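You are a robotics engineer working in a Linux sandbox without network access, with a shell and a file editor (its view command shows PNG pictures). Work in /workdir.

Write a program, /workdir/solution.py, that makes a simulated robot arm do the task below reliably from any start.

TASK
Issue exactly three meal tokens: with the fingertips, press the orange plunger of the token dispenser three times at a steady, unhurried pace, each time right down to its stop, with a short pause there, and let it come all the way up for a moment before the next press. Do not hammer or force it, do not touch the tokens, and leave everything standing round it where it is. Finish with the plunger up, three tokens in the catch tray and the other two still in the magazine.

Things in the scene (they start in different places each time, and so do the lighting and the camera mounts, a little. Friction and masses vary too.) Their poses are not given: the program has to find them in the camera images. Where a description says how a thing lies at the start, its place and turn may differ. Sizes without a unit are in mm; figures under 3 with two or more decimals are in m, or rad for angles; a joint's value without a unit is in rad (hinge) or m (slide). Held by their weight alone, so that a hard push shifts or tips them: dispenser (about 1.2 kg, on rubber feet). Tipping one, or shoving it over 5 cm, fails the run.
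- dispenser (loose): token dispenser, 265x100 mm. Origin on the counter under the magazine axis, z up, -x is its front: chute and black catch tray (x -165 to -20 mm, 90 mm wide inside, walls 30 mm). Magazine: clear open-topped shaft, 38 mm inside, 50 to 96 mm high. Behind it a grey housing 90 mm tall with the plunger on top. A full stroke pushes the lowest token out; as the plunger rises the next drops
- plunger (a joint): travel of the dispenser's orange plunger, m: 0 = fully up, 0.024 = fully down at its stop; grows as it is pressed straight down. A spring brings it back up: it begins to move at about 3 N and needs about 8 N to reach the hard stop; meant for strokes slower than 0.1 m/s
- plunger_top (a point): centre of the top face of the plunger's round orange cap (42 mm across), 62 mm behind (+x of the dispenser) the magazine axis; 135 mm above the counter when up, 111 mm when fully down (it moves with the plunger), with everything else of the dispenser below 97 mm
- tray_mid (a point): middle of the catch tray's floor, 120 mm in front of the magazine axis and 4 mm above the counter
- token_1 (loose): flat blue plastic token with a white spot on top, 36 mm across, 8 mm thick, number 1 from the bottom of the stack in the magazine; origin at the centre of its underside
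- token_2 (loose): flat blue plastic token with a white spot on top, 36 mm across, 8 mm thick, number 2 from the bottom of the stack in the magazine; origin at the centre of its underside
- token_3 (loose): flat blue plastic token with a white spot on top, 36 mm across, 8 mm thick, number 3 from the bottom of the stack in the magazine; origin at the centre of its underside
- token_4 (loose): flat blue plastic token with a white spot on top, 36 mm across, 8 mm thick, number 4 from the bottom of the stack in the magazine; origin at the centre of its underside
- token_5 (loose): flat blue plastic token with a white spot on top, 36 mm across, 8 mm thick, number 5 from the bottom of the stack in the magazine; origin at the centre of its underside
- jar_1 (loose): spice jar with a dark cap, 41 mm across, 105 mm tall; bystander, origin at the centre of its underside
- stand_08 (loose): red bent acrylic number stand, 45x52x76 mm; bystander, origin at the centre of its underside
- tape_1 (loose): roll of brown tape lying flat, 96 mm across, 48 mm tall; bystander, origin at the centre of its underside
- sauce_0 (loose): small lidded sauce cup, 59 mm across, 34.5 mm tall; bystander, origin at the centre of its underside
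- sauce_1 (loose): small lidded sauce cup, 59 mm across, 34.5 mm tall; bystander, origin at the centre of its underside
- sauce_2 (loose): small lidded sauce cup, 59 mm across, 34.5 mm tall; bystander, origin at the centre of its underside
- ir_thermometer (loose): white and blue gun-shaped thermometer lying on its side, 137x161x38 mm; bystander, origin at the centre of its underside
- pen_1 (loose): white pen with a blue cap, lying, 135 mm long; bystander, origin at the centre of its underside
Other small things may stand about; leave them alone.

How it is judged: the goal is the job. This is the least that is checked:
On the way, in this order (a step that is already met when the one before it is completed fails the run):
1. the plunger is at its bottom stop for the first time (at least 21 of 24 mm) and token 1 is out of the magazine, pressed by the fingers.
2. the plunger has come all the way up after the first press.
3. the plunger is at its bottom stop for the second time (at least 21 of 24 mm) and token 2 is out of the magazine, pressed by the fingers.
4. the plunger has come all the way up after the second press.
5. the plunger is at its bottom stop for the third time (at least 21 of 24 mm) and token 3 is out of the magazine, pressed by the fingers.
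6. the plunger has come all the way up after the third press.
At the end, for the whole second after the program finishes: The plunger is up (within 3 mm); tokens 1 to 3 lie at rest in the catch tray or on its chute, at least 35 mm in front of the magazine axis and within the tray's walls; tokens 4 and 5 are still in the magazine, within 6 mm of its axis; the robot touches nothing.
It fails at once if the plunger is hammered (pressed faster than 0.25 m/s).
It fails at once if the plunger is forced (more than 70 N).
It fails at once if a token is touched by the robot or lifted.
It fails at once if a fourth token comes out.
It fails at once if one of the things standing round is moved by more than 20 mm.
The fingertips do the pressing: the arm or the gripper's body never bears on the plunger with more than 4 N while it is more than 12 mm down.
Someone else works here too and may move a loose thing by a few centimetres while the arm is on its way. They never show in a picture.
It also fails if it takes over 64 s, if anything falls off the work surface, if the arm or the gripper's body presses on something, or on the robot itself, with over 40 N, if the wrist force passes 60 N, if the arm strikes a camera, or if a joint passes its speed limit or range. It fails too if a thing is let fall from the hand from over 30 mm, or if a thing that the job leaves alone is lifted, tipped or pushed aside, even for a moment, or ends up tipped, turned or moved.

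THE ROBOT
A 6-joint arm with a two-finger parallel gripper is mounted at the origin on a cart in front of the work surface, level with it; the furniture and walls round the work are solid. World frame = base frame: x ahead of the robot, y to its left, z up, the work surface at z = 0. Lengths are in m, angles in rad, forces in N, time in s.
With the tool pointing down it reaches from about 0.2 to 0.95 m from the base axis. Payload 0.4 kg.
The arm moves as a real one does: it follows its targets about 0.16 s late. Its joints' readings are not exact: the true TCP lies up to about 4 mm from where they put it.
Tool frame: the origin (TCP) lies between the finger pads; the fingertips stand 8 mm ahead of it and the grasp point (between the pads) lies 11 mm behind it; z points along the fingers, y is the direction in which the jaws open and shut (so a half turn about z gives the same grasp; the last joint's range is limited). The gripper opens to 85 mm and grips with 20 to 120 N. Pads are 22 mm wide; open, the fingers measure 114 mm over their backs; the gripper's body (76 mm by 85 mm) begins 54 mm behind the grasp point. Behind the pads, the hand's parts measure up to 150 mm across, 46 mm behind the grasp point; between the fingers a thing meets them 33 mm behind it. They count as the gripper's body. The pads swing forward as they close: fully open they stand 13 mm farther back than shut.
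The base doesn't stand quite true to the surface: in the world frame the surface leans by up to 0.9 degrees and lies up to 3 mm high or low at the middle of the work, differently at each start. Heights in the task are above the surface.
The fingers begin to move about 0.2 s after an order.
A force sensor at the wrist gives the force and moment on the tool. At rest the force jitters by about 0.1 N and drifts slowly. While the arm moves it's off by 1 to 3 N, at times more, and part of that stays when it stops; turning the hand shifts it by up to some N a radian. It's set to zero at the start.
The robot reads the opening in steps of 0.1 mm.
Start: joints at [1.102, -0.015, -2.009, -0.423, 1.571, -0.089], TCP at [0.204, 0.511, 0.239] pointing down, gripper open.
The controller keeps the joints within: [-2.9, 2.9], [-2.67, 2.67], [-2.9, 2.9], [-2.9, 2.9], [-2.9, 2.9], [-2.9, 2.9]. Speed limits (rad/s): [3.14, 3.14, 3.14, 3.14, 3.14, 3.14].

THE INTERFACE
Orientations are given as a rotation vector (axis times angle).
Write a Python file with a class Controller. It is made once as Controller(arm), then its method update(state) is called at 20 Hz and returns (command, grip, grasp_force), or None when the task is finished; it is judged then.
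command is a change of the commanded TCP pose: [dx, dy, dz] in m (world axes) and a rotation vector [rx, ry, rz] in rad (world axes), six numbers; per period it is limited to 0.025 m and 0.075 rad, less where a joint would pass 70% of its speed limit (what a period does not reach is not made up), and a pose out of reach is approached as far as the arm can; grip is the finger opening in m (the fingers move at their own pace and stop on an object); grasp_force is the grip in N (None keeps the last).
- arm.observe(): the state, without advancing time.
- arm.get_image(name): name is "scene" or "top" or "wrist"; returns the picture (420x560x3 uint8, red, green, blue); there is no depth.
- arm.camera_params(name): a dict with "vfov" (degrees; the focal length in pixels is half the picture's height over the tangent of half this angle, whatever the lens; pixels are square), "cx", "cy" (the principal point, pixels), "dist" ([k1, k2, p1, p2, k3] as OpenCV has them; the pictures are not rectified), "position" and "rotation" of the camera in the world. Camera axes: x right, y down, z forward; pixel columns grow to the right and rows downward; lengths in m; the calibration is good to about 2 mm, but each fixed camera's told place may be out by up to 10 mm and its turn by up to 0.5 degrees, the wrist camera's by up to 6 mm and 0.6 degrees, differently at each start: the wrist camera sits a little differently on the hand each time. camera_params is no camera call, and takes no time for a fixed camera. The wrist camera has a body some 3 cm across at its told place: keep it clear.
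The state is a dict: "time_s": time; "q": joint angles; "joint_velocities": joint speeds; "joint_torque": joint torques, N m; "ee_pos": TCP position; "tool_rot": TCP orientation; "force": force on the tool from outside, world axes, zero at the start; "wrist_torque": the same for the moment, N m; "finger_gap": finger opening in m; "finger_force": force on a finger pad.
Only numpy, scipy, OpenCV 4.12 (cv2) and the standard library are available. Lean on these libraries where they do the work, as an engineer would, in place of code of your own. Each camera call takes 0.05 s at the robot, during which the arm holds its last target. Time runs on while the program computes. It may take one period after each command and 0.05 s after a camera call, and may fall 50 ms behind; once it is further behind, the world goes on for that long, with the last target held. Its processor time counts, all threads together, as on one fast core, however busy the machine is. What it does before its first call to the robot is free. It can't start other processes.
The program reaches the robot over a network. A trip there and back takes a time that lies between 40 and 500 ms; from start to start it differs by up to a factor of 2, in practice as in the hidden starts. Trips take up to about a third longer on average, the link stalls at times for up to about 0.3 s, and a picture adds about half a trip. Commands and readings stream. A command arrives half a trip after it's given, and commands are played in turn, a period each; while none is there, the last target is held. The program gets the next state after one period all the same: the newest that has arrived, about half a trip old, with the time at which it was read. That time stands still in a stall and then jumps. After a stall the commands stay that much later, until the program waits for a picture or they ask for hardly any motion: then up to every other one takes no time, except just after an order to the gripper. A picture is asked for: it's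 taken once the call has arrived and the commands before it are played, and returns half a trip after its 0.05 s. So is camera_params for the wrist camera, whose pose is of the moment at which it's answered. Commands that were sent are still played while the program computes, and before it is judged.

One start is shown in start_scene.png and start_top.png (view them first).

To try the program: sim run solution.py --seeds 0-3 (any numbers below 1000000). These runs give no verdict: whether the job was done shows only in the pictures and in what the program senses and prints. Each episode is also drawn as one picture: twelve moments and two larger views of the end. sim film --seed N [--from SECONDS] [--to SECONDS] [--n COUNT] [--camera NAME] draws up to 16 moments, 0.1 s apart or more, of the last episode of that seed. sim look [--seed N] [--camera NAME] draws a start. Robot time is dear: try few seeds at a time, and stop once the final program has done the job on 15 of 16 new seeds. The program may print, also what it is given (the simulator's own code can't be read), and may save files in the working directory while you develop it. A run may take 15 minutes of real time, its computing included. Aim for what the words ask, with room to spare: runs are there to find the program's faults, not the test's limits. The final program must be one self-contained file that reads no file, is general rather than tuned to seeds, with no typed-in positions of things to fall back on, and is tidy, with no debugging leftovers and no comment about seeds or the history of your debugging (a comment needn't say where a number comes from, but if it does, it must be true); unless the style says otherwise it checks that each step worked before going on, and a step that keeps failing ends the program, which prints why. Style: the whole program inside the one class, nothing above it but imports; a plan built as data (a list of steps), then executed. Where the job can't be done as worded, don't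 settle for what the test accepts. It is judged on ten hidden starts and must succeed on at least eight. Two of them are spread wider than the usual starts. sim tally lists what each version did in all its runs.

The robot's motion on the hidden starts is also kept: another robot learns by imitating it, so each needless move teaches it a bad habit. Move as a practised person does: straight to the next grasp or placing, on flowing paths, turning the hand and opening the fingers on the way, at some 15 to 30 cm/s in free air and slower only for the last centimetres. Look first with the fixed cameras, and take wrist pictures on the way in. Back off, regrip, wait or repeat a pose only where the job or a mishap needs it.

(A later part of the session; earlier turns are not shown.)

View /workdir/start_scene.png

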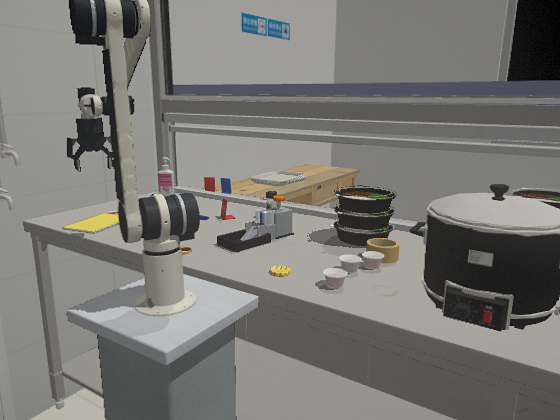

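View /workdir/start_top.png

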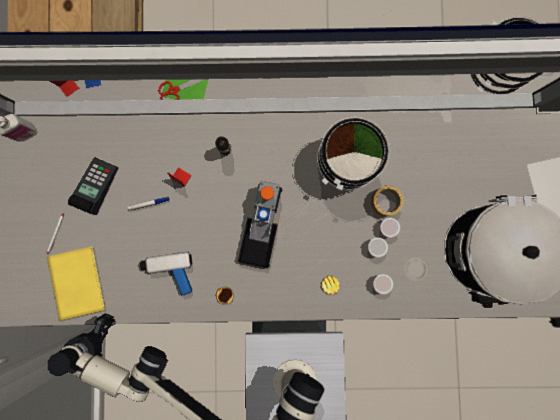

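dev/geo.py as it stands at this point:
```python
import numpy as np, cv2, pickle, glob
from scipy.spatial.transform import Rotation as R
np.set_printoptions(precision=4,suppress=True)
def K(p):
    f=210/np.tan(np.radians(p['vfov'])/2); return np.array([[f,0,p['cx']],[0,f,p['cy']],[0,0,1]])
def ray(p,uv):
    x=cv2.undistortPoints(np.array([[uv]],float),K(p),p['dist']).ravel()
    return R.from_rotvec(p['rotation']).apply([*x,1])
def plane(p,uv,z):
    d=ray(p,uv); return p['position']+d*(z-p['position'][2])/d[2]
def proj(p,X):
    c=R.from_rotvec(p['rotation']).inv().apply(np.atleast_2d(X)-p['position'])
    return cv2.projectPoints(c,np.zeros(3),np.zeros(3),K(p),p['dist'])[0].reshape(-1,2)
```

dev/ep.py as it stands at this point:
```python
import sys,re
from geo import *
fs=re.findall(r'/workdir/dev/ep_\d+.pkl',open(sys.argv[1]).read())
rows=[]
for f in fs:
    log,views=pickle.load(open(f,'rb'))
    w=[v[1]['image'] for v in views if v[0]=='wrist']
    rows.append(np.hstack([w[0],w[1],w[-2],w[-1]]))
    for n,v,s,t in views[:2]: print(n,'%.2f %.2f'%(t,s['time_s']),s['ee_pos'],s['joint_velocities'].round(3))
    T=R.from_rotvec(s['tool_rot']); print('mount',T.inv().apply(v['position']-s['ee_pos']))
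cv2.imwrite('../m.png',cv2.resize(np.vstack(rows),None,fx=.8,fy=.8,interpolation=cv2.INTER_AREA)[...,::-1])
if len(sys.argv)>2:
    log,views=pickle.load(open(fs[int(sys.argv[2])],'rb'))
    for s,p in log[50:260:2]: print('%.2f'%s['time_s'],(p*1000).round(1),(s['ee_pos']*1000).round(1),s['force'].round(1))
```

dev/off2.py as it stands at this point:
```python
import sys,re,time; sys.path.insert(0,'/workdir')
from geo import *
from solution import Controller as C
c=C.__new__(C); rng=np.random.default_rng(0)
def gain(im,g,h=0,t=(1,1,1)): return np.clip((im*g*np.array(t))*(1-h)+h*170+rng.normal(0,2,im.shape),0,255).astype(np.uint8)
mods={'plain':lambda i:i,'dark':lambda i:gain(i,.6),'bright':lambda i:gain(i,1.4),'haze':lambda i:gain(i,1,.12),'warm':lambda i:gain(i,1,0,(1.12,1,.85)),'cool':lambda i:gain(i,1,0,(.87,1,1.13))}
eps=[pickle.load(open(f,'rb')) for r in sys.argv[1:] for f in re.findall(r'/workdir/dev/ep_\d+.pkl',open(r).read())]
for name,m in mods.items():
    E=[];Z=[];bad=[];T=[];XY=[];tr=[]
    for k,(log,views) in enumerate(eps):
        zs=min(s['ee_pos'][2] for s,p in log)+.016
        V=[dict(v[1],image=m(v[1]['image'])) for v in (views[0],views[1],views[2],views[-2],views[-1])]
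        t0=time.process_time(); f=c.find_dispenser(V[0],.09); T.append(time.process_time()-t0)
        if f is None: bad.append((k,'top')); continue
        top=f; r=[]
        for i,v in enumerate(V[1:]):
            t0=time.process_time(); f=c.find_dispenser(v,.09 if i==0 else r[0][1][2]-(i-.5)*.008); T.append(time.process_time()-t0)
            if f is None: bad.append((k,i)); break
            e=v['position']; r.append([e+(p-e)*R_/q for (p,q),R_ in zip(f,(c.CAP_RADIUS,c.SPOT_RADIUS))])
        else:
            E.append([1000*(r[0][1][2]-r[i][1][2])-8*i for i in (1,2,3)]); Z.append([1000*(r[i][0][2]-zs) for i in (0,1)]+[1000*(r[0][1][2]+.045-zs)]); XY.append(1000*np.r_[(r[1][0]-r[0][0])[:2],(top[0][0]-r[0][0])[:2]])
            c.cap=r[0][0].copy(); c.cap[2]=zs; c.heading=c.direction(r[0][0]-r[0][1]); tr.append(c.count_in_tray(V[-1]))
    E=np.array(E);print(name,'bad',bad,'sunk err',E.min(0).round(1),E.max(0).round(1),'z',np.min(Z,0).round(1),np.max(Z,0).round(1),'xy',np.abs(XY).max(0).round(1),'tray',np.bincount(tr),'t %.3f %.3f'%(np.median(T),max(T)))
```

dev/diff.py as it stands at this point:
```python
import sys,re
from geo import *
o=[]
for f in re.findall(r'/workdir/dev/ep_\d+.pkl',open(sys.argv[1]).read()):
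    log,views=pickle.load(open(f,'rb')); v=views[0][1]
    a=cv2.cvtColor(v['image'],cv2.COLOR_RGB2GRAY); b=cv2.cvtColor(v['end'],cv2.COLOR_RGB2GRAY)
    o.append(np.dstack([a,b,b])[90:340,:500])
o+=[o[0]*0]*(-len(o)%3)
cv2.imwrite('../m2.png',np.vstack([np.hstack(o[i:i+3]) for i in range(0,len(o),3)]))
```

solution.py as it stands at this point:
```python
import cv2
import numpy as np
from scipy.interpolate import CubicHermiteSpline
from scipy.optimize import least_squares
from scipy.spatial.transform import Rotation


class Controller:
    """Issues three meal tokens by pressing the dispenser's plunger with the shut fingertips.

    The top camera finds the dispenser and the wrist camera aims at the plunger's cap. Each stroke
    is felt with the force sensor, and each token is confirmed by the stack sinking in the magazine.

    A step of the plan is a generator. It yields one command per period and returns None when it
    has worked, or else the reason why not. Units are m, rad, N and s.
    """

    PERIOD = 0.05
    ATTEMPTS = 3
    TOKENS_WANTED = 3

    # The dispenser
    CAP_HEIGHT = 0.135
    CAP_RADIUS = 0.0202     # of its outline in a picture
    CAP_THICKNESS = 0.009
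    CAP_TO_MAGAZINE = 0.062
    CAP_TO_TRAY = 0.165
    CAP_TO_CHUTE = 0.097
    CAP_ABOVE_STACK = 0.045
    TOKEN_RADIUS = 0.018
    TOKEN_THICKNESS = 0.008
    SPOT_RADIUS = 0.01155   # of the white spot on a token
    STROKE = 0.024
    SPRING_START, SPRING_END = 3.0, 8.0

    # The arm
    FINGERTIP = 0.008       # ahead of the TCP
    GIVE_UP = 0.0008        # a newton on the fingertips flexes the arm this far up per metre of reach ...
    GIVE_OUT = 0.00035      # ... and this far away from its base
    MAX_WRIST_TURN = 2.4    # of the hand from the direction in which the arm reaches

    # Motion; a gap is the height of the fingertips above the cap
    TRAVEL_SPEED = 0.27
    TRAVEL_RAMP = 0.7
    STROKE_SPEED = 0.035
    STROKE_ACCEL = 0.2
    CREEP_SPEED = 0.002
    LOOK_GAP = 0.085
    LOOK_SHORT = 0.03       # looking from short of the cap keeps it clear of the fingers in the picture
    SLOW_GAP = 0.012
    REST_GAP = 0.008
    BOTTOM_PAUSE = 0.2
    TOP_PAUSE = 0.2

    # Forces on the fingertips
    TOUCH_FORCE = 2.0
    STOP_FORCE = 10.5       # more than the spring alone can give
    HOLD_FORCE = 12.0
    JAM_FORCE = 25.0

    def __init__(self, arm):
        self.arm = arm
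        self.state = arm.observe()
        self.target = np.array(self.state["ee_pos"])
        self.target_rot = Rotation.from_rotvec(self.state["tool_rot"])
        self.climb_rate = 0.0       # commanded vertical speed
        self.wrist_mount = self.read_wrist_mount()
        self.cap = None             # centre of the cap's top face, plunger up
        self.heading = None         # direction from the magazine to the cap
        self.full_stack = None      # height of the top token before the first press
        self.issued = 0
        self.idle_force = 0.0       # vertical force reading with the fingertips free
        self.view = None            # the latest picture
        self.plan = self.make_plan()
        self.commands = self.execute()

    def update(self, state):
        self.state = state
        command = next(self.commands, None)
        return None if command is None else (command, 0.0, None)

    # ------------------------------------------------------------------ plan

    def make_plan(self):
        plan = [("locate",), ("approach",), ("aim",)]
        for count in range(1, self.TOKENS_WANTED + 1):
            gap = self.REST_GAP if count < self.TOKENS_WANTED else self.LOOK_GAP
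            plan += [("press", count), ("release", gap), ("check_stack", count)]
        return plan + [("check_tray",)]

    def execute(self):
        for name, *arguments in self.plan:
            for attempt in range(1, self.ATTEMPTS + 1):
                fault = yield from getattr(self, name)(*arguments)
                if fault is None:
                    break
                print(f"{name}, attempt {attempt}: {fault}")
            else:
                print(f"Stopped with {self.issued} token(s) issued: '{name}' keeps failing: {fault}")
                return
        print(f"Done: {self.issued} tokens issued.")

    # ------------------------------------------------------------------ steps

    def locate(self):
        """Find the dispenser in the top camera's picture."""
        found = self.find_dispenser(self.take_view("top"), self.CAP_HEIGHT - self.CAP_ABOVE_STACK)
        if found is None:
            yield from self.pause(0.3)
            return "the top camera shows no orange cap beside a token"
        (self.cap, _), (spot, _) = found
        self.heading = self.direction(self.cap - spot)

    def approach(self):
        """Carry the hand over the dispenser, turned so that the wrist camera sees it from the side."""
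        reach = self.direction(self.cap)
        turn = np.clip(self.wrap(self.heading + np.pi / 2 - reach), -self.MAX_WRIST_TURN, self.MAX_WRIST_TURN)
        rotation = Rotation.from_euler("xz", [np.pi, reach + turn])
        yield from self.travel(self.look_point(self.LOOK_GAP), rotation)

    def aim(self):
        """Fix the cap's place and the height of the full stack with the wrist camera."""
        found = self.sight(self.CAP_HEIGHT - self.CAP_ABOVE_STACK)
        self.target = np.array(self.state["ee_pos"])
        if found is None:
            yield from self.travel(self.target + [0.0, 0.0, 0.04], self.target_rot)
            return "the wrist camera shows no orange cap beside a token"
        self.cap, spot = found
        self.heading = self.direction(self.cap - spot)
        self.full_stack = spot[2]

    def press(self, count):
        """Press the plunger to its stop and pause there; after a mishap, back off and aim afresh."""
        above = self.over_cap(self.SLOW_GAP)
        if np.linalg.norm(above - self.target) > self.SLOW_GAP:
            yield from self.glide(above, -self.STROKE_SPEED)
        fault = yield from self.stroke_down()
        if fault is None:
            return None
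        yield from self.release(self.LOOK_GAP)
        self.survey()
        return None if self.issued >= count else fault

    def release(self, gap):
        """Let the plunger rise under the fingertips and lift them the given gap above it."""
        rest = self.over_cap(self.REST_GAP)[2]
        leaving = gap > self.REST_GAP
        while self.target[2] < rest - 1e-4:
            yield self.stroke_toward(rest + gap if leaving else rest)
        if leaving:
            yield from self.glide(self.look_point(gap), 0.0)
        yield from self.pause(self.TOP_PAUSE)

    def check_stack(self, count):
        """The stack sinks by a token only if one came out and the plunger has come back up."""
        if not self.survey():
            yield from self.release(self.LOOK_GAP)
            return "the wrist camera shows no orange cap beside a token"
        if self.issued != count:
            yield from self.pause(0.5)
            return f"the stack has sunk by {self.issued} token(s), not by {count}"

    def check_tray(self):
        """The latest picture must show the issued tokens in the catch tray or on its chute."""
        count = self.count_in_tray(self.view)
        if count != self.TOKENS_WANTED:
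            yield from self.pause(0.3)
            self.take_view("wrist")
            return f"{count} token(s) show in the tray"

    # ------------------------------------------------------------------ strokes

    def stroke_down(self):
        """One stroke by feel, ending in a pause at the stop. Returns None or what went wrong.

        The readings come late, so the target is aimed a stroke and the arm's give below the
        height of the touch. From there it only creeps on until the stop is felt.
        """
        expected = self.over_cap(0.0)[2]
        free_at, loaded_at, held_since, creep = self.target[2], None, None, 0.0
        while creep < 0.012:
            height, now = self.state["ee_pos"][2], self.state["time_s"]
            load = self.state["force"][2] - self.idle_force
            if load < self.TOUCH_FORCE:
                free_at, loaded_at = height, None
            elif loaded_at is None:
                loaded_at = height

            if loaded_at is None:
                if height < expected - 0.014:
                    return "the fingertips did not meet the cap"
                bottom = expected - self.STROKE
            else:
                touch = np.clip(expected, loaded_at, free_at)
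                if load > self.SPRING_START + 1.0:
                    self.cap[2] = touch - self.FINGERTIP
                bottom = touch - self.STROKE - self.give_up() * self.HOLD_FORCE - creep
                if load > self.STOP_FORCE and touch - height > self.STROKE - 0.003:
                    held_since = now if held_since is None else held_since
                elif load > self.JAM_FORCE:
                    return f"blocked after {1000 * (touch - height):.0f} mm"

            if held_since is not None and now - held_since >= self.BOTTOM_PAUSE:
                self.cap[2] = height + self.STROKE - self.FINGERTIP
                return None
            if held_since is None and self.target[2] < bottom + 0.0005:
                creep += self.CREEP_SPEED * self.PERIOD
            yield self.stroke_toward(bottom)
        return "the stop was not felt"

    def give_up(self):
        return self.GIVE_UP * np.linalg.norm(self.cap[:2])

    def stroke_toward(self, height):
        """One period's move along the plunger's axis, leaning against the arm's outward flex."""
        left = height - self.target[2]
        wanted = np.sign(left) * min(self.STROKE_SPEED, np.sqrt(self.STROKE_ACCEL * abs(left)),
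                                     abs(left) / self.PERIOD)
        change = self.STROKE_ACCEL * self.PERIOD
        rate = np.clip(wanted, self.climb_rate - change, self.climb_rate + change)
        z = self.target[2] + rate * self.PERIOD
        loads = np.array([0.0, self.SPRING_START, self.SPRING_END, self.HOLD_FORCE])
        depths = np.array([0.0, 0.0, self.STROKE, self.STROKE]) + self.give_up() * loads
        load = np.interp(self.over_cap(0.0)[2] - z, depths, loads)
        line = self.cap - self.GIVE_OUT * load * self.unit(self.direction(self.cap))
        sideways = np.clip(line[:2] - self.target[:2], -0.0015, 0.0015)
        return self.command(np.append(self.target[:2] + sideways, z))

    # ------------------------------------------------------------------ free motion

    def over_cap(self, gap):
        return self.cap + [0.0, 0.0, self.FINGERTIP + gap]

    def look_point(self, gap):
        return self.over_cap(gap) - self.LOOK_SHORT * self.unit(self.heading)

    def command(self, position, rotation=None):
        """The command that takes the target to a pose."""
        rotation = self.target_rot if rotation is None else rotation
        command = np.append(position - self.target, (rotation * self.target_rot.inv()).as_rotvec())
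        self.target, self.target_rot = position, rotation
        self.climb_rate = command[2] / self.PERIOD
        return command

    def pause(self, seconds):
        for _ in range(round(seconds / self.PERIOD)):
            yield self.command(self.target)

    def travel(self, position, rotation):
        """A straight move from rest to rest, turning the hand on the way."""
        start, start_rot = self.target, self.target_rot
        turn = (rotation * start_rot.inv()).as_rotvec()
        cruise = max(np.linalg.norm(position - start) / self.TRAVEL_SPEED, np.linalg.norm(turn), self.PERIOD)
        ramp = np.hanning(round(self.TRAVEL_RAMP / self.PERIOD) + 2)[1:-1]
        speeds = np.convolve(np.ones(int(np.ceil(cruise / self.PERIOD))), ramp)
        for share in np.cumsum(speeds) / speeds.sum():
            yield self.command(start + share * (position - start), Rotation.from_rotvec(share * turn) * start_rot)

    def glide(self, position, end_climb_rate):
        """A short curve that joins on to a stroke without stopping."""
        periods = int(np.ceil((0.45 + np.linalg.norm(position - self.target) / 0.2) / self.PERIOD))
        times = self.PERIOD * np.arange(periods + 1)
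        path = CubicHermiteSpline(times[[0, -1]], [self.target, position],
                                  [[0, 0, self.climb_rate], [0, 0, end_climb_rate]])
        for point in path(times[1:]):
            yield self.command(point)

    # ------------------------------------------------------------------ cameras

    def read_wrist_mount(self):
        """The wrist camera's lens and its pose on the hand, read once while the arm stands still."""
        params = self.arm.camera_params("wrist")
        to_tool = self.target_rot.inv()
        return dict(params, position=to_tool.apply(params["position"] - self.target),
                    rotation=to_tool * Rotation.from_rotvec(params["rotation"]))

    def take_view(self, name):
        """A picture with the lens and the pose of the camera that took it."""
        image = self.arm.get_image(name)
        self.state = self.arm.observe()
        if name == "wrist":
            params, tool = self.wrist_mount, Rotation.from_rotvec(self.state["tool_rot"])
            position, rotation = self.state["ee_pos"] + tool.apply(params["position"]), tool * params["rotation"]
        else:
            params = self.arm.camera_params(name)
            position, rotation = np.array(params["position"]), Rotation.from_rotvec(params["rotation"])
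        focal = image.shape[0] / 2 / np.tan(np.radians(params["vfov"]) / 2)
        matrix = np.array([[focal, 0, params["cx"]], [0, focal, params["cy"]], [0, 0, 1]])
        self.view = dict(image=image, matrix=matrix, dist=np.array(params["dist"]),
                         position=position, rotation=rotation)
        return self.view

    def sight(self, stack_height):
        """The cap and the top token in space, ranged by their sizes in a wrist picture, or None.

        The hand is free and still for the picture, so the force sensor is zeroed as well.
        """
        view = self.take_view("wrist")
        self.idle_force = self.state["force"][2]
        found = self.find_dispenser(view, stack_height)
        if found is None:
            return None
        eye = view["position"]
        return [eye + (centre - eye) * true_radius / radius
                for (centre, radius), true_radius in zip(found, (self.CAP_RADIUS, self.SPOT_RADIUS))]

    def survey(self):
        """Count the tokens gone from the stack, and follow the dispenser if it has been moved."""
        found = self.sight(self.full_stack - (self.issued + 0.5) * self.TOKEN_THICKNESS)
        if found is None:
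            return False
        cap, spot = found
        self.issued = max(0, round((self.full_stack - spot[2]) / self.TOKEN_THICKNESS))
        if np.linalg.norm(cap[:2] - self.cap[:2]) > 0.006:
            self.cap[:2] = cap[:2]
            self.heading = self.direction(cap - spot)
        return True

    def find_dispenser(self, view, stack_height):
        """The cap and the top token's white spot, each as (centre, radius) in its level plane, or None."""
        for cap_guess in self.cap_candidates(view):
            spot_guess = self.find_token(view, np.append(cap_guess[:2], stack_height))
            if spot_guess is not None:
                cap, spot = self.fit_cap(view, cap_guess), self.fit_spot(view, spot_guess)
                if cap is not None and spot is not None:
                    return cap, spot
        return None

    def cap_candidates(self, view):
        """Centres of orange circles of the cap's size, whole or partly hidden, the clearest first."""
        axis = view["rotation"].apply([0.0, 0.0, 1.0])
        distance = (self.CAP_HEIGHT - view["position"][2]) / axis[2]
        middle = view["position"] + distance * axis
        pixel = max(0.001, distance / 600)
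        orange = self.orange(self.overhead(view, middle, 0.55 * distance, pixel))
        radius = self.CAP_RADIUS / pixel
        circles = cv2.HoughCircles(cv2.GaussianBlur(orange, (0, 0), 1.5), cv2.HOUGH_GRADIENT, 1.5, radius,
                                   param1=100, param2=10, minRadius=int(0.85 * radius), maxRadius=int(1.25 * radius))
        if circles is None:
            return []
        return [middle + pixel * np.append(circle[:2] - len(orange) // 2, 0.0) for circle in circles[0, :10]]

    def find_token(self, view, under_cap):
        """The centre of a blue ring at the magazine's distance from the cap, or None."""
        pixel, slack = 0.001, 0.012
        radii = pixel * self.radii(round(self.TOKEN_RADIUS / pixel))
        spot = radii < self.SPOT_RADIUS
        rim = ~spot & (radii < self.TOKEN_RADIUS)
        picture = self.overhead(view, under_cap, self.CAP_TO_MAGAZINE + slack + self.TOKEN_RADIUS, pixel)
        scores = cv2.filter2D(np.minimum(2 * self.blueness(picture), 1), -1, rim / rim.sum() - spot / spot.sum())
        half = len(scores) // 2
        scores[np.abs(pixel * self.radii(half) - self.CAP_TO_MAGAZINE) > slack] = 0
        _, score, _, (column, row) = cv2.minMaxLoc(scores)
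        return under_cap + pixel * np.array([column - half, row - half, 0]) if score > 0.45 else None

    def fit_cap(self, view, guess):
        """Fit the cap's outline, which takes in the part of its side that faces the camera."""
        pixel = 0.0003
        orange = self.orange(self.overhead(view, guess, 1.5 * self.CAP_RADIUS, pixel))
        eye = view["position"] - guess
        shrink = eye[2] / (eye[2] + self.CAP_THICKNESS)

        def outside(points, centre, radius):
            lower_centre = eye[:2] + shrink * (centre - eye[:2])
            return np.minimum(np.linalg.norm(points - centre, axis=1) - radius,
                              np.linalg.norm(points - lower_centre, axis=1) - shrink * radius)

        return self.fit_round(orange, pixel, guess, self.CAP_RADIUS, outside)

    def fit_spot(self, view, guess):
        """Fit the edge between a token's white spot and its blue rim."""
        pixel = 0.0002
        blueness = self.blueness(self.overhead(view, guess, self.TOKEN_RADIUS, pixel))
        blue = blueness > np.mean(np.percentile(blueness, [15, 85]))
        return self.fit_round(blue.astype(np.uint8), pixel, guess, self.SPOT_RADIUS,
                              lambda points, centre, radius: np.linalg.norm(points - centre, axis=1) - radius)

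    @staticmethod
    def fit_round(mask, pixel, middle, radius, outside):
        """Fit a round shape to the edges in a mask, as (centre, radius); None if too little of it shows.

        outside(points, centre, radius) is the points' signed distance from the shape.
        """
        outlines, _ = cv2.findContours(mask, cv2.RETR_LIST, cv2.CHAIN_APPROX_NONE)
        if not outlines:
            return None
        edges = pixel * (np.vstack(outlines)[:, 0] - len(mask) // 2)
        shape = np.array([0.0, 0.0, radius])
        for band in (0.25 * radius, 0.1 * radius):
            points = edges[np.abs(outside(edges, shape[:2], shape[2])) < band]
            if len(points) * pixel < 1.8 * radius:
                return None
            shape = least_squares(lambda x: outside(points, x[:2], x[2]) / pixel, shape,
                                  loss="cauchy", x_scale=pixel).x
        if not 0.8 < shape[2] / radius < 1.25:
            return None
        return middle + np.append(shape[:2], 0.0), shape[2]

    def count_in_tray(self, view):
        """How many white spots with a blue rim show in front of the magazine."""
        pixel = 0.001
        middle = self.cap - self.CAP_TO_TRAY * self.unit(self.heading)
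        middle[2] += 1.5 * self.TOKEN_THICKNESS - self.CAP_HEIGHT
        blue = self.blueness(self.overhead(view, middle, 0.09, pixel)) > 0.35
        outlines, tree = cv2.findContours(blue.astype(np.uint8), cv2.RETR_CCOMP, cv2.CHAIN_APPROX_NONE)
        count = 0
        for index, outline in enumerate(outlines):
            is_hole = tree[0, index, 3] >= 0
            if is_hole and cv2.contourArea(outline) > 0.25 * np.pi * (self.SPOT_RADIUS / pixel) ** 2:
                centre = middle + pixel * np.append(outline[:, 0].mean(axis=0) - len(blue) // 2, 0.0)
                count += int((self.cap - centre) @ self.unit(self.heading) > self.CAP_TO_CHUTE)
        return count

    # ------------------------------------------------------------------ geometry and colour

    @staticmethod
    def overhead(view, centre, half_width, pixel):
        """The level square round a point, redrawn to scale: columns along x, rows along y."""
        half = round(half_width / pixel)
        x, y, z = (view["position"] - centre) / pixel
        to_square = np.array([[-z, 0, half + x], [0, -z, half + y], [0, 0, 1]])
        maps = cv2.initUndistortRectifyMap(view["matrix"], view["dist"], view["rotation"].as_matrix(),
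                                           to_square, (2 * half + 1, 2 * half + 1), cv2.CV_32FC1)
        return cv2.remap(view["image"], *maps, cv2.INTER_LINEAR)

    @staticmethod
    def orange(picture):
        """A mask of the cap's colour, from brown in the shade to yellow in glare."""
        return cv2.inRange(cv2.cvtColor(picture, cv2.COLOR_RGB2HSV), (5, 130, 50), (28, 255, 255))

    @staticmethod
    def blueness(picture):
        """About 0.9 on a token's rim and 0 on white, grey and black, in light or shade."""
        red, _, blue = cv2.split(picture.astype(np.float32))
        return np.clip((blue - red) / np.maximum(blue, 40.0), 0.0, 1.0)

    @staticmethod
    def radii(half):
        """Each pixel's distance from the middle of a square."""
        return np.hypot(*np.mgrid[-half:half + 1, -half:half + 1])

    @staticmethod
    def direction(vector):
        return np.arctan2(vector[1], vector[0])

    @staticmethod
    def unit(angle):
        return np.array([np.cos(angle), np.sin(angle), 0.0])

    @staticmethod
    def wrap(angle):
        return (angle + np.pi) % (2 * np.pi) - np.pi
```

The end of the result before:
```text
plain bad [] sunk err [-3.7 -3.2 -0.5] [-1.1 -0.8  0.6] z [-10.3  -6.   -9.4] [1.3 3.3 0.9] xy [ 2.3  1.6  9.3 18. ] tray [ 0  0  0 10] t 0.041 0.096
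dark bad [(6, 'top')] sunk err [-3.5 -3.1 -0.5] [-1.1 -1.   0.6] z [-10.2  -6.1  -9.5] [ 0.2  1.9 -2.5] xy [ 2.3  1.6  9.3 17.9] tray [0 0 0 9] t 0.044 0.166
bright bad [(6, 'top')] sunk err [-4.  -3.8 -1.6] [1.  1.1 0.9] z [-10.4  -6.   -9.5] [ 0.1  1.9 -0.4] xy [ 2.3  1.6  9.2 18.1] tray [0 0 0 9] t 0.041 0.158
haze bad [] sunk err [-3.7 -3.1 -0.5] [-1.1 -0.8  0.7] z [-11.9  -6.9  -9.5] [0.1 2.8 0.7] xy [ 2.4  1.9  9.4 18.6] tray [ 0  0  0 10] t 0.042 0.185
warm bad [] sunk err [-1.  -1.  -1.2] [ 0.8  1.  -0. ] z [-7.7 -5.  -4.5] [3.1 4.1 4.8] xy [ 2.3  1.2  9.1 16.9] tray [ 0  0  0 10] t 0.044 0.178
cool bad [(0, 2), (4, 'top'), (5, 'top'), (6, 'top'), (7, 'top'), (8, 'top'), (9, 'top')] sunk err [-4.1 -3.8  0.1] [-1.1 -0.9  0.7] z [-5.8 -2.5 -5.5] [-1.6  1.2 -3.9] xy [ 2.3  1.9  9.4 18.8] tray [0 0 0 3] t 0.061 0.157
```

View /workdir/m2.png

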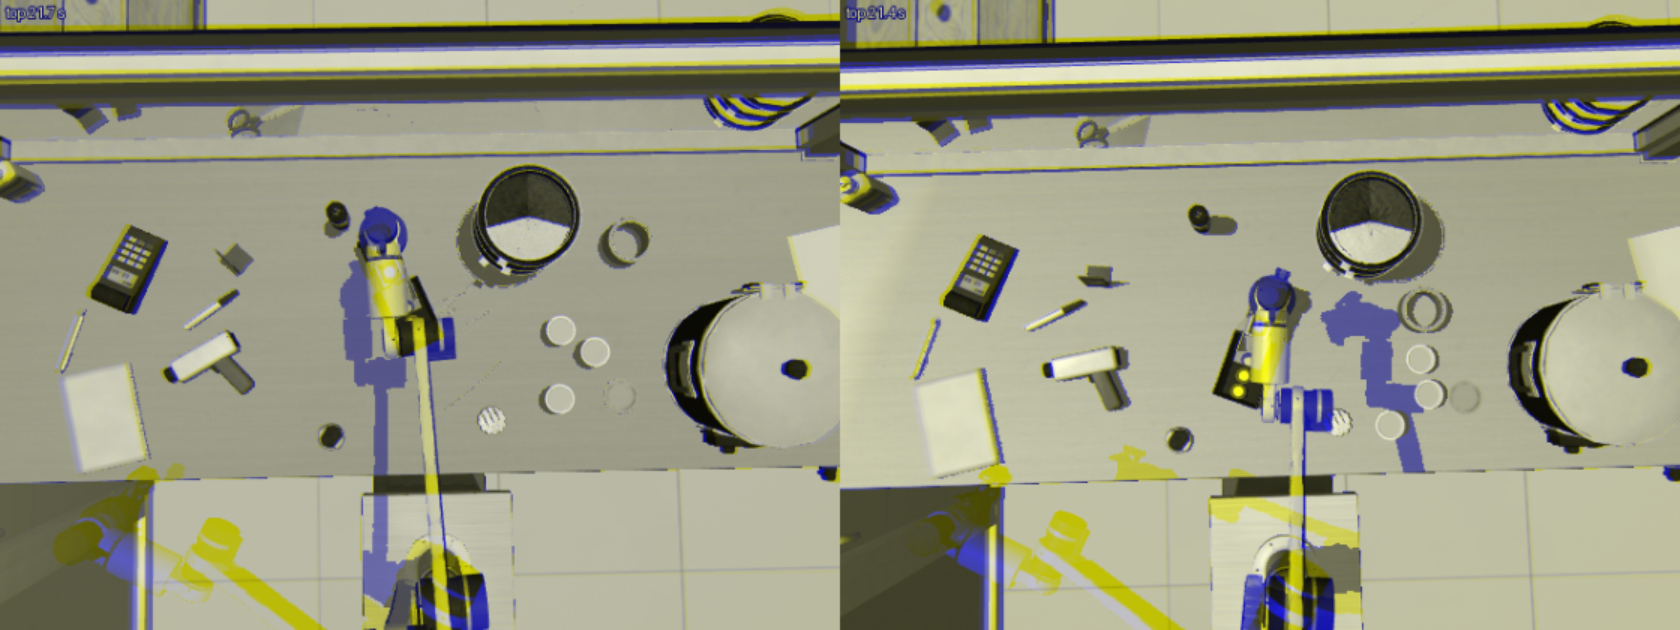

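```bash
cd /workdir; python3 - <<'E'
s=open('solution.py').read()
def rep(a,b):
    global s
    assert s.count(a)==1,a
    s=s.replace(a,b)
def between(a,b,new):
    global s
    i=s.index(a); j=s.index(b,i); s=s[:i]+new+s[j:]
between("    def find_dispenser","    def cap_candidates",'''    def find_dispenser(self, view, stack_height):
        """Roughly where the cap and the top token are, each in its level plane, or None."""
        for cap in self.cap_candidates(view):
            token = self.find_token(view, np.append(cap[:2], stack_height))
            if token is not None:
                return cap, token
        return None

''')
rep("""        (self.cap, _), (spot, _) = found
        self.heading = self.direction(self.cap - spot)""","""        self.cap, token = found
        self.heading = self.direction(self.cap - token)""")
rep("""        eye = view["position"]
        return [eye + (centre - eye) * true_radius / radius
                for (centre, radius), true_radius in zip(found, (self.CAP_RADIUS, self.SPOT_RADIUS))]
""","""        cap, spot = self.fit_cap(view, found[0]), self.fit_spot(view, found[1])
        return None if cap is None or spot is None else (cap, spot)
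""")
rep('"""The cap and the top token in space, ranged by their sizes in a wrist picture, or None.','"""The centres of the cap and of the top token, from a new wrist picture, or None.')
rep("self.fit_round(orange, pixel,","self.fit_round(view, orange, pixel,")
between("        blueness = self.blueness(self.overhead(view, guess","                              lambda",'''        red = self.overhead(view, guess, self.TOKEN_RADIUS, pixel)[..., 0].astype(np.float32)
        window = np.ones((31, 31), np.uint8)
        white = 2 * red > cv2.dilate(red, window) + cv2.erode(red, window)
        return self.fit_round(view, white.astype(np.uint8), pixel, guess, self.SPOT_RADIUS,
''')
rep('''def fit_round(mask, pixel, middle, radius, outside):
        """Fit a round shape to the edges in a mask, as (centre, radius); None if too little of it shows.

        outside(points, centre, radius) is the points' signed distance from the shape.
''','''def fit_round(view, mask, pixel, middle, radius, outside):
        """The centre of a round thing of known radius, ranged by its size; None if too little of it shows.

        The mask is an overhead view round `middle`, and outside(points, centre, radius) is the
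        signed distance of points from the thing's outline.
''')
rep("        return middle + np.append(shape[:2], 0.0), shape[2]","""        sight_line = middle + np.append(shape[:2], 0.0) - view["position"]
        return view["position"] + sight_line * radius / shape[2]""")
rep("image = self.arm.get_image(name)","image = self.white_balanced(self.arm.get_image(name))")
rep("    @staticmethod\n    def orange",'''    @staticmethod
    def white_balanced(image):
        """The picture with the tint of the light taken out; most of what it shows is grey."""
        grey = np.maximum(np.percentile(image[::8, ::8], 60, axis=(0, 1)), 1.0)
        return cv2.transform(np.ascontiguousarray(image), np.diag(grey.mean() / grey))

    @staticmethod
    def orange''')
open('solution.py','w').write(s)
t=open('dev/off2.py').read()
t=t.replace("image=m(v[1]['image'])","image=c.white_balanced(m(v[1]['image']))")
t=t.replace("e=v['position']; r.append([e+(p-e)*R_/q for (p,q),R_ in zip(f,(c.CAP_RADIUS,c.SPOT_RADIUS))])","r.append([c.fit_cap(v,f[0]),c.fit_spot(v,f[1])])\n            if r[-1][0] is None or r[-1][1] is None: bad.append((k,i,'fit')); break").replace("top[0][0]-","top[0]-")
open('dev/off2.py','w').write(t)
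E
cd dev; python3 off2.py r1.txt r2.txt
```

```text
plain bad [] sunk err [-6.3 -5.5 -0.5] [-2.7 -1.6  2.8] z [-10.7  -6.2 -16.8] [ 1.1  3.2 -5.5] xy [ 2.3  1.7  9.3 19.3] tray [ 0  0  0 10] t 0.021 0.070
dark bad [] sunk err [-6.  -5.6 -0.5] [-2.8 -1.9  2.6] z [-10.4  -6.3 -17.1] [ 1.2  3.1 -5.5] xy [ 2.4  1.6  9.1 19.3] tray [ 0  0  0 10] t 0.021 0.081
bright bad [] sunk err [-7.1 -7.1 -2. ] [-0.4  1.   4.3] z [-10.4  -6.  -16.7] [ 1.1  3.3 -4.8] xy [ 2.3  1.7  9.1 19.3] tray [ 0  0  0 10] t 0.021 0.055
haze bad [] sunk err [-6.4 -5.5 -0.3] [-2.8 -1.7  2.9] z [-12.3  -7.1 -16.9] [-0.2  2.7 -5.4] xy [ 2.4  1.9  9.1 16.8] tray [ 0  0  0 10] t 0.020 0.094
warm bad [] sunk err [-6.4 -6.1 -0.9] [-1.8 -1.2  3. ] z [-10.6  -6.1 -17. ] [ 1.1  3.3 -5.3] xy [ 2.3  1.7  9.3 19.3] tray [ 0  0  0 10] t 0.020 0.065
cool bad [] sunk err [-6.2 -5.6 -0.4] [-2.9 -1.5  2.7] z [-10.6  -6.1 -16.9] [ 1.1  3.2 -5.5] xy [ 2.3  1.7  9.1 19.3] tray [ 0  0  0 10] t 0.021 0.065
```

```bash
cd /workdir/dev; cat > off3.py <<'E'
import sys,re,time; sys.path.insert(0,'/workdir')
from geo import *
from solution import Controller as C
c=C.__new__(C); C.SPOT_RADIUS=.011
eps=[pickle.load(open(f,'rb')) for r in sys.argv[1:] for f in re.findall(r'/workdir/dev/ep_\d+.pkl',open(r).read())]
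def mk(ch):
    def fit(view,guess):
        pixel=.0002; p=c.overhead(view,guess,.018,pixel).astype(np.float32); red=ch(p); w=np.ones((31,31),np.uint8)
        return c.fit_round(view,(2*red>cv2.dilate(red,w)+cv2.erode(red,w)).astype(np.uint8),pixel,guess,C.SPOT_RADIUS,lambda P,ce,r:np.linalg.norm(P-ce,axis=1)-r)
    return fit
for nm,ch in dict(red=lambda p:p[...,0].copy(),chroma=lambda p:p[...,0]-p[...,2],ratio=lambda p:p[...,0]/np.maximum(p[...,2],40)).items():
  print(nm)
  for log,views in eps:
    zs=min(s['ee_pos'][2] for s,p in log)+.016; S=[];K_=[]
    for i,v in enumerate((views[1],views[2],views[-2],views[-1])):
        v=dict(v[1],image=c.white_balanced(v[1]['image'])); f=c.find_dispenser(v,.085-.008*i)
        S.append(1000*(mk(ch)(v,f[1])[2]+.045+.008*i-zs)); K_.append(1000*(c.fit_cap(v,f[0])[2]-zs))
    S=np.array(S);K_=np.array(K_);print(S.round(1),K_.round(1),'abs',(S[0]-S[1:]).round(1),'rel',((S-K_)[0]-(S-K_)[1:]).round(1))
E
python3 off3.py r1.txt r2.txt
```

```text
red
[5.  5.7 5.5 5.1] [-0.1  1.2  1.2 -0. ] abs [-0.7 -0.5 -0.1] rel [ 0.6  0.8 -0.1]
[4.4 6.  6.1 5.3] [-4.7 -1.  -1.1 -2.9] abs [-1.6 -1.7 -0.9] rel [2.1 1.9 1. ]
[ 1.9  1.3  0.4 -0.2] [-3.9 -2.1 -2.1 -2.9] abs [0.6 1.5 2.1] rel [2.4 3.2 3.1]
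[3.6 4.3 3.5 3.5] [-0.5  1.7  1.8  0.1] abs [-0.6  0.1  0.1] rel [1.6 2.4 0.8]
[-2.8 -1.1 -0.7 -2.1] [-10.7  -6.2  -6.5 -11. ] abs [-1.7 -2.1 -0.6] rel [ 2.8  2.1 -0.9]
[1.6 0.7 0.5 2.9] [-6.9 -4.3 -4.3 -6.4] abs [ 0.9  1.1 -1.3] rel [ 3.5  3.7 -0.8]
[7.9 8.6 8.8 8.8] [1.1 3.2 3.5 1.2] abs [-0.7 -0.9 -0.9] rel [ 1.4  1.5 -0.8]
[1.9 3.4 3.2 1.9] [-1.8  0.7  0.5 -1.4] abs [-1.5 -1.3 -0. ] rel [1.1 1.  0.4]
[3.3 4.  4.3 4.6] [-1.7 -0.2  0.1 -1.1] abs [-0.7 -1.  -1.3] rel [ 0.8  0.8 -0.7]
[1.6 4.  3.3 1. ] [-4.1 -0.2 -0.3 -3.6] abs [-2.4 -1.7  0.6] rel [1.5 2.1 1. ]
chroma
[5.6 6.1 6.  5.7] [-0.1  1.2  1.2 -0. ] abs [-0.4 -0.4 -0.1] rel [ 0.8  0.9 -0. ]
[4.5 5.9 6.  5.2] [-4.7 -1.  -1.1 -2.9] abs [-1.5 -1.5 -0.7] rel [2.2 2.2 1.2]
[2.5 1.8 2.  3.3] [-3.9 -2.1 -2.1 -2.9] abs [ 0.7  0.5 -0.8] rel [2.5 2.2 0.2]
[4.6 4.9 5.  6.5] [-0.5  1.7  1.8  0.1] abs [-0.3 -0.4 -1.9] rel [ 1.9  1.9 -1.3]
[ 0.3  0.2  0.1 -0.7] [-10.7  -6.2  -6.5 -11. ] abs [0.2 0.2 1.1] rel [4.7 4.4 0.8]
[1.6 1.  0.9 2.5] [-6.9 -4.3 -4.3 -6.4] abs [ 0.6  0.7 -0.8] rel [ 3.2  3.3 -0.3]
[ 9.4  9.1  9.1 10.2] [1.1 3.2 3.5 1.2] abs [ 0.3  0.2 -0.9] rel [ 2.4  2.6 -0.7]
[4.7 4.3 4.5 4.2] [-1.8  0.7  0.5 -1.4] abs [0.4 0.2 0.5] rel [2.9 2.5 0.9]
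[3.4 4.3 4.7 4.7] [-1.7 -0.2  0.1 -1.1] abs [-0.8 -1.2 -1.2] rel [ 0.7  0.6 -0.6]
[3.2 4.5 4.1 3.9] [-4.1 -0.2 -0.3 -3.6] abs [-1.2 -0.8 -0.6] rel [ 2.6  2.9 -0.2]
ratio
[6.9 6.8 6.7 7.3] [-0.1  1.2  1.2 -0. ] abs [ 0.1  0.2 -0.3] rel [ 1.4  1.5 -0.3]
[4.5 6.  6.  5.3] [-4.7 -1.  -1.1 -2.9] abs [-1.5 -1.5 -0.8] rel [2.2 2.1 1.1]
[4.  2.7 2.7 4.7] [-3.9 -2.1 -2.1 -2.9] abs [ 1.3  1.2 -0.7] rel [3.1 3.  0.2]
[6.2 5.4 5.3 6.4] [-0.5  1.7  1.8  0.1] abs [ 0.8  0.9 -0.2] rel [3.  3.2 0.4]
[-0.8  0.3  0.2  0. ] [-10.7  -6.2  -6.5 -11. ] abs [-1.  -1.  -0.8] rel [ 3.5  3.2 -1.1]
[1.6 1.1 1.  2.7] [-6.9 -4.3 -4.3 -6.4] abs [ 0.5  0.6 -1.1] rel [ 3.1  3.2 -0.6]
[10.5 10.  10.  11.3] [1.1 3.2 3.5 1.2] abs [ 0.5  0.5 -0.8] rel [ 2.6  2.9 -0.7]
[5.6 5.2 5.3 6. ] [-1.8  0.7  0.5 -1.4] abs [ 0.4  0.3 -0.4] rel [3.  2.6 0. ]
[4.3 4.7 5.3 5.7] [-1.7 -0.2  0.1 -1.1] abs [-0.5 -1.  -1.4] rel [ 1.1  0.8 -0.8]
[4.2 5.  4.9 4.4] [-4.1 -0.2 -0.3 -3.6] abs [-0.8 -0.6 -0.1] rel [3.  3.1 0.3]
```

```bash
cd /workdir; python3 - <<'E'
s=open('solution.py').read()
def rep(a,b):
    global s
    assert s.count(a)==1,a
    s=s.replace(a,b)
rep("SPOT_RADIUS = 0.01155   #","SPOT_RADIUS = 0.0111    #")
rep("CAP_RADIUS = 0.0202     #","CAP_RADIUS = 0.020      #")
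rep("SLOW_GAP = 0.012","SLOW_GAP = 0.014")
i=s.index("        red = self.overhead(view, guess"); j=s.index("                              lambda")
s=s[:i]+'''        blueness = self.blueness(self.overhead(view, guess, self.TOKEN_RADIUS, pixel))
        window = np.ones((31, 31), np.uint8)
        rim = 2 * blueness > cv2.dilate(blueness, window) + cv2.erode(blueness, window)
        return self.fit_round(view, rim.astype(np.uint8), pixel, guess, self.SPOT_RADIUS,
'''+s[j:]
rep("its blue rim.\"\"\"\n        pixel = 0.0002","its blue rim, halfway between their colours.\"\"\"\n        pixel = 0.0002")
open('solution.py','w').write(s)
E
cd dev; python3 off2.py r1.txt r2.txt; cd ..
mk(){ cat solution.py dev/tail.py > $1; cat >> $1 <<E

_B2=Controller
class Controller(_B2):
    def locate(s):
        r=yield from super().locate(); s.cap=s.cap+np.array($2); s.heading+=$4; return r
    def aim(s):
        r=yield from super().aim()
        if r is None: s.cap=s.cap+np.array($3)
        return r
E
}
mk inj_a.py "[0.02,0.05,0]" "[0,0,0]" .2; mk inj_b.py "[0,0,0]" "[0,0.042,0]" 0; mk inj_c.py "[0.04,-0.03,0]" "[-0.027,0,0]" -.2
(sim run inj_a.py --seeds 10; sim run inj_b.py --seeds 11; sim run inj_c.py --seeds 12) | tee dev/r3.txt; cd dev; python3 ep.py r3.txt >/dev/null; python3 diff.py r3.txt
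```

View /workdir/m.png

```text
plain bad [] sunk err [-1.  -1.2 -1.4] [ 1.6  1.5 -0.4] z [-8.3 -4.6  1.3] [ 3.4  4.7 12.4] xy [ 2.1  1.4  9.6 18.5] tray [ 0  0  0 10] t 0.018 0.059
dark bad [] sunk err [-1.2 -1.4 -1.3] [ 1.4  1.3 -0.6] z [-8.1 -4.7  1.8] [ 3.4  4.6 12.7] xy [ 2.2  1.4  9.1 18.4] tray [ 0  0  0 10] t 0.018 0.090
bright bad [] sunk err [-0.9 -1.2 -3. ] [ 3.6  3.3 -0.2] z [-8.  -4.5  2.1] [ 3.4  4.7 12.2] xy [ 2.1  1.4  9.1 18.5] tray [ 0  0  0 10] t 0.019 0.059
haze bad [] sunk err [-0.9 -1.1 -1.4] [ 1.5  1.4 -0.1] z [-9.9 -5.5  1.6] [ 2.1  4.2 11.7] xy [ 2.2  1.6  9.1 19.2] tray [ 0  0  0 10] t 0.018 0.098
warm bad [] sunk err [-0.6 -0.9 -1.7] [ 2.1  2.  -0.5] z [-8.2 -4.5  1.5] [ 3.4  4.7 12.1] xy [ 2.1  1.4  9.6 18.5] tray [ 0  0  0 10] t 0.019 0.065
cool bad [] sunk err [-1.1 -1.2 -1.5] [ 1.6  1.5 -0.3] z [-8.2 -4.6  1.7] [ 3.4  4.7 12. ] xy [ 2.1  1.4  9.1 18.4] tray [ 0  0  0 10] t 0.019 0.057
seed 10: ran (19.09 s)
  peaks (forces smoothed over 0.04 s; joint_speed as a share of its limit): {'wrist_N': 16.96, 'joint_speed': 0.2}
  printed:
    top [0.659 0.061 0.135] hd -8 wrist-top [-22.4 -59.8  -9. ] hd -22 t 4.06
     press: touch-exp 6.7 travel 24.0 Fend [-3.3 -0.2 14.3] Fmax 14.3 latmax 3.7 t 6.76 None
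      sight ('sunk 10.2', [-2.2, 2.4, -3.1])
     press: touch-exp -0.0 travel 24.0 Fend [-2.2  0.3 14.4] Fmax 14.4 latmax 2.3 t 10.55 None
      sight ('sunk 17.8', [-2.2, 2.6, -2.9])
     press: touch-exp -0.0 travel 24.0 Fend [-2.6  0.5 14.9] Fmax 14.9 latmax 2.7 t 14.38 None
      sight ('sunk 22.8', [-3.6, 2.8, -3.8])
    Done: 3 tokens issued.
    q6 -1.50 /workdir/dev/ep_8501015171.pkl
seed 10 drawn, picture: /workdir/pics/film_13_10.png
1 run
seed 11: ran (23.36 s)
  peaks (forces smoothed over 0.04 s; joint_speed as a share of its limit): {'wrist_N': 21.69, 'joint_speed': 0.18}
  printed:
    top [0.568 0.052 0.135] hd -25 wrist-top [12.2 -6.5 -8.6] hd -25 t 3.77
     press: touch-exp 0.0 travel 15.5 Fend [ 0.2 -0.2  0.2] Fmax 0.7 latmax 0.7 t 5.97 the fingertips did not meet the cap
      sight ('sunk -0.2', [-2.4, -41.9, -0.2])
    press, attempt 1: the fingertips did not meet the cap
     press: touch-exp 3.4 travel 24.0 Fend [-5.9 -0.7 19.1] Fmax 19.1 latmax 5.9 t 11.26 None
      sight ('sunk 10.2', [0.1, 1.5, -1.9])
     press: touch-exp 0.1 travel 24.0 Fend [-0.2 -0.7 14.3] Fmax 14.3 latmax 4.1 t 15.01 None
      sight ('sunk 18.1', [0.2, 1.5, -1.8])
     press: touch-exp 0.0 travel 24.0 Fend [-0.1 -0.8 14. ] Fmax 14.0 latmax 4.3 t 18.75 None
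      sight ('sunk 25.2', [-0.4, 1.1, -2.6])
    Done: 3 tokens issued.
    q6 -1.13 /workdir/dev/ep_8558849347.pkl
seed 11 drawn, picture: /workdir/pics/film_14_11.png
1 run
seed 12: ran (21.82 s)
  peaks (forces smoothed over 0.04 s; joint_speed as a share of its limit): {'wrist_N': 18.76, 'joint_speed': 0.17}
  printed:
    top [0.529 0.231 0.135] hd -28 wrist-top [-41.7  22.2  -0.6] hd -17 t 3.24
     press: touch-exp -10.3 travel 24.0 Fend [-5.8 -3.1 12.7] Fmax 12.7 latmax 6.5 t 8.54 None
      sight ('sunk 7.8', [30.0, -2.3, 13.2])
     press: touch-exp 7.8 travel 24.0 Fend [ 2.   0.1 13. ] Fmax 13.0 latmax 6.6 t 13.27 None
      sight ('sunk 16.6', [-3.8, 3.5, 3.7])
     press: touch-exp -0.0 travel 24.0 Fend [-0.2 -0.7 14.5] Fmax 14.5 latmax 4.9 t 17.13 None
      sight ('sunk 23.2', [-5.1, 3.2, 2.7])
    Done: 3 tokens issued.
    q6 -0.68 /workdir/dev/ep_8621390915.pkl
seed 12 drawn, picture: /workdir/pics/film_15_12.png
1 run
```

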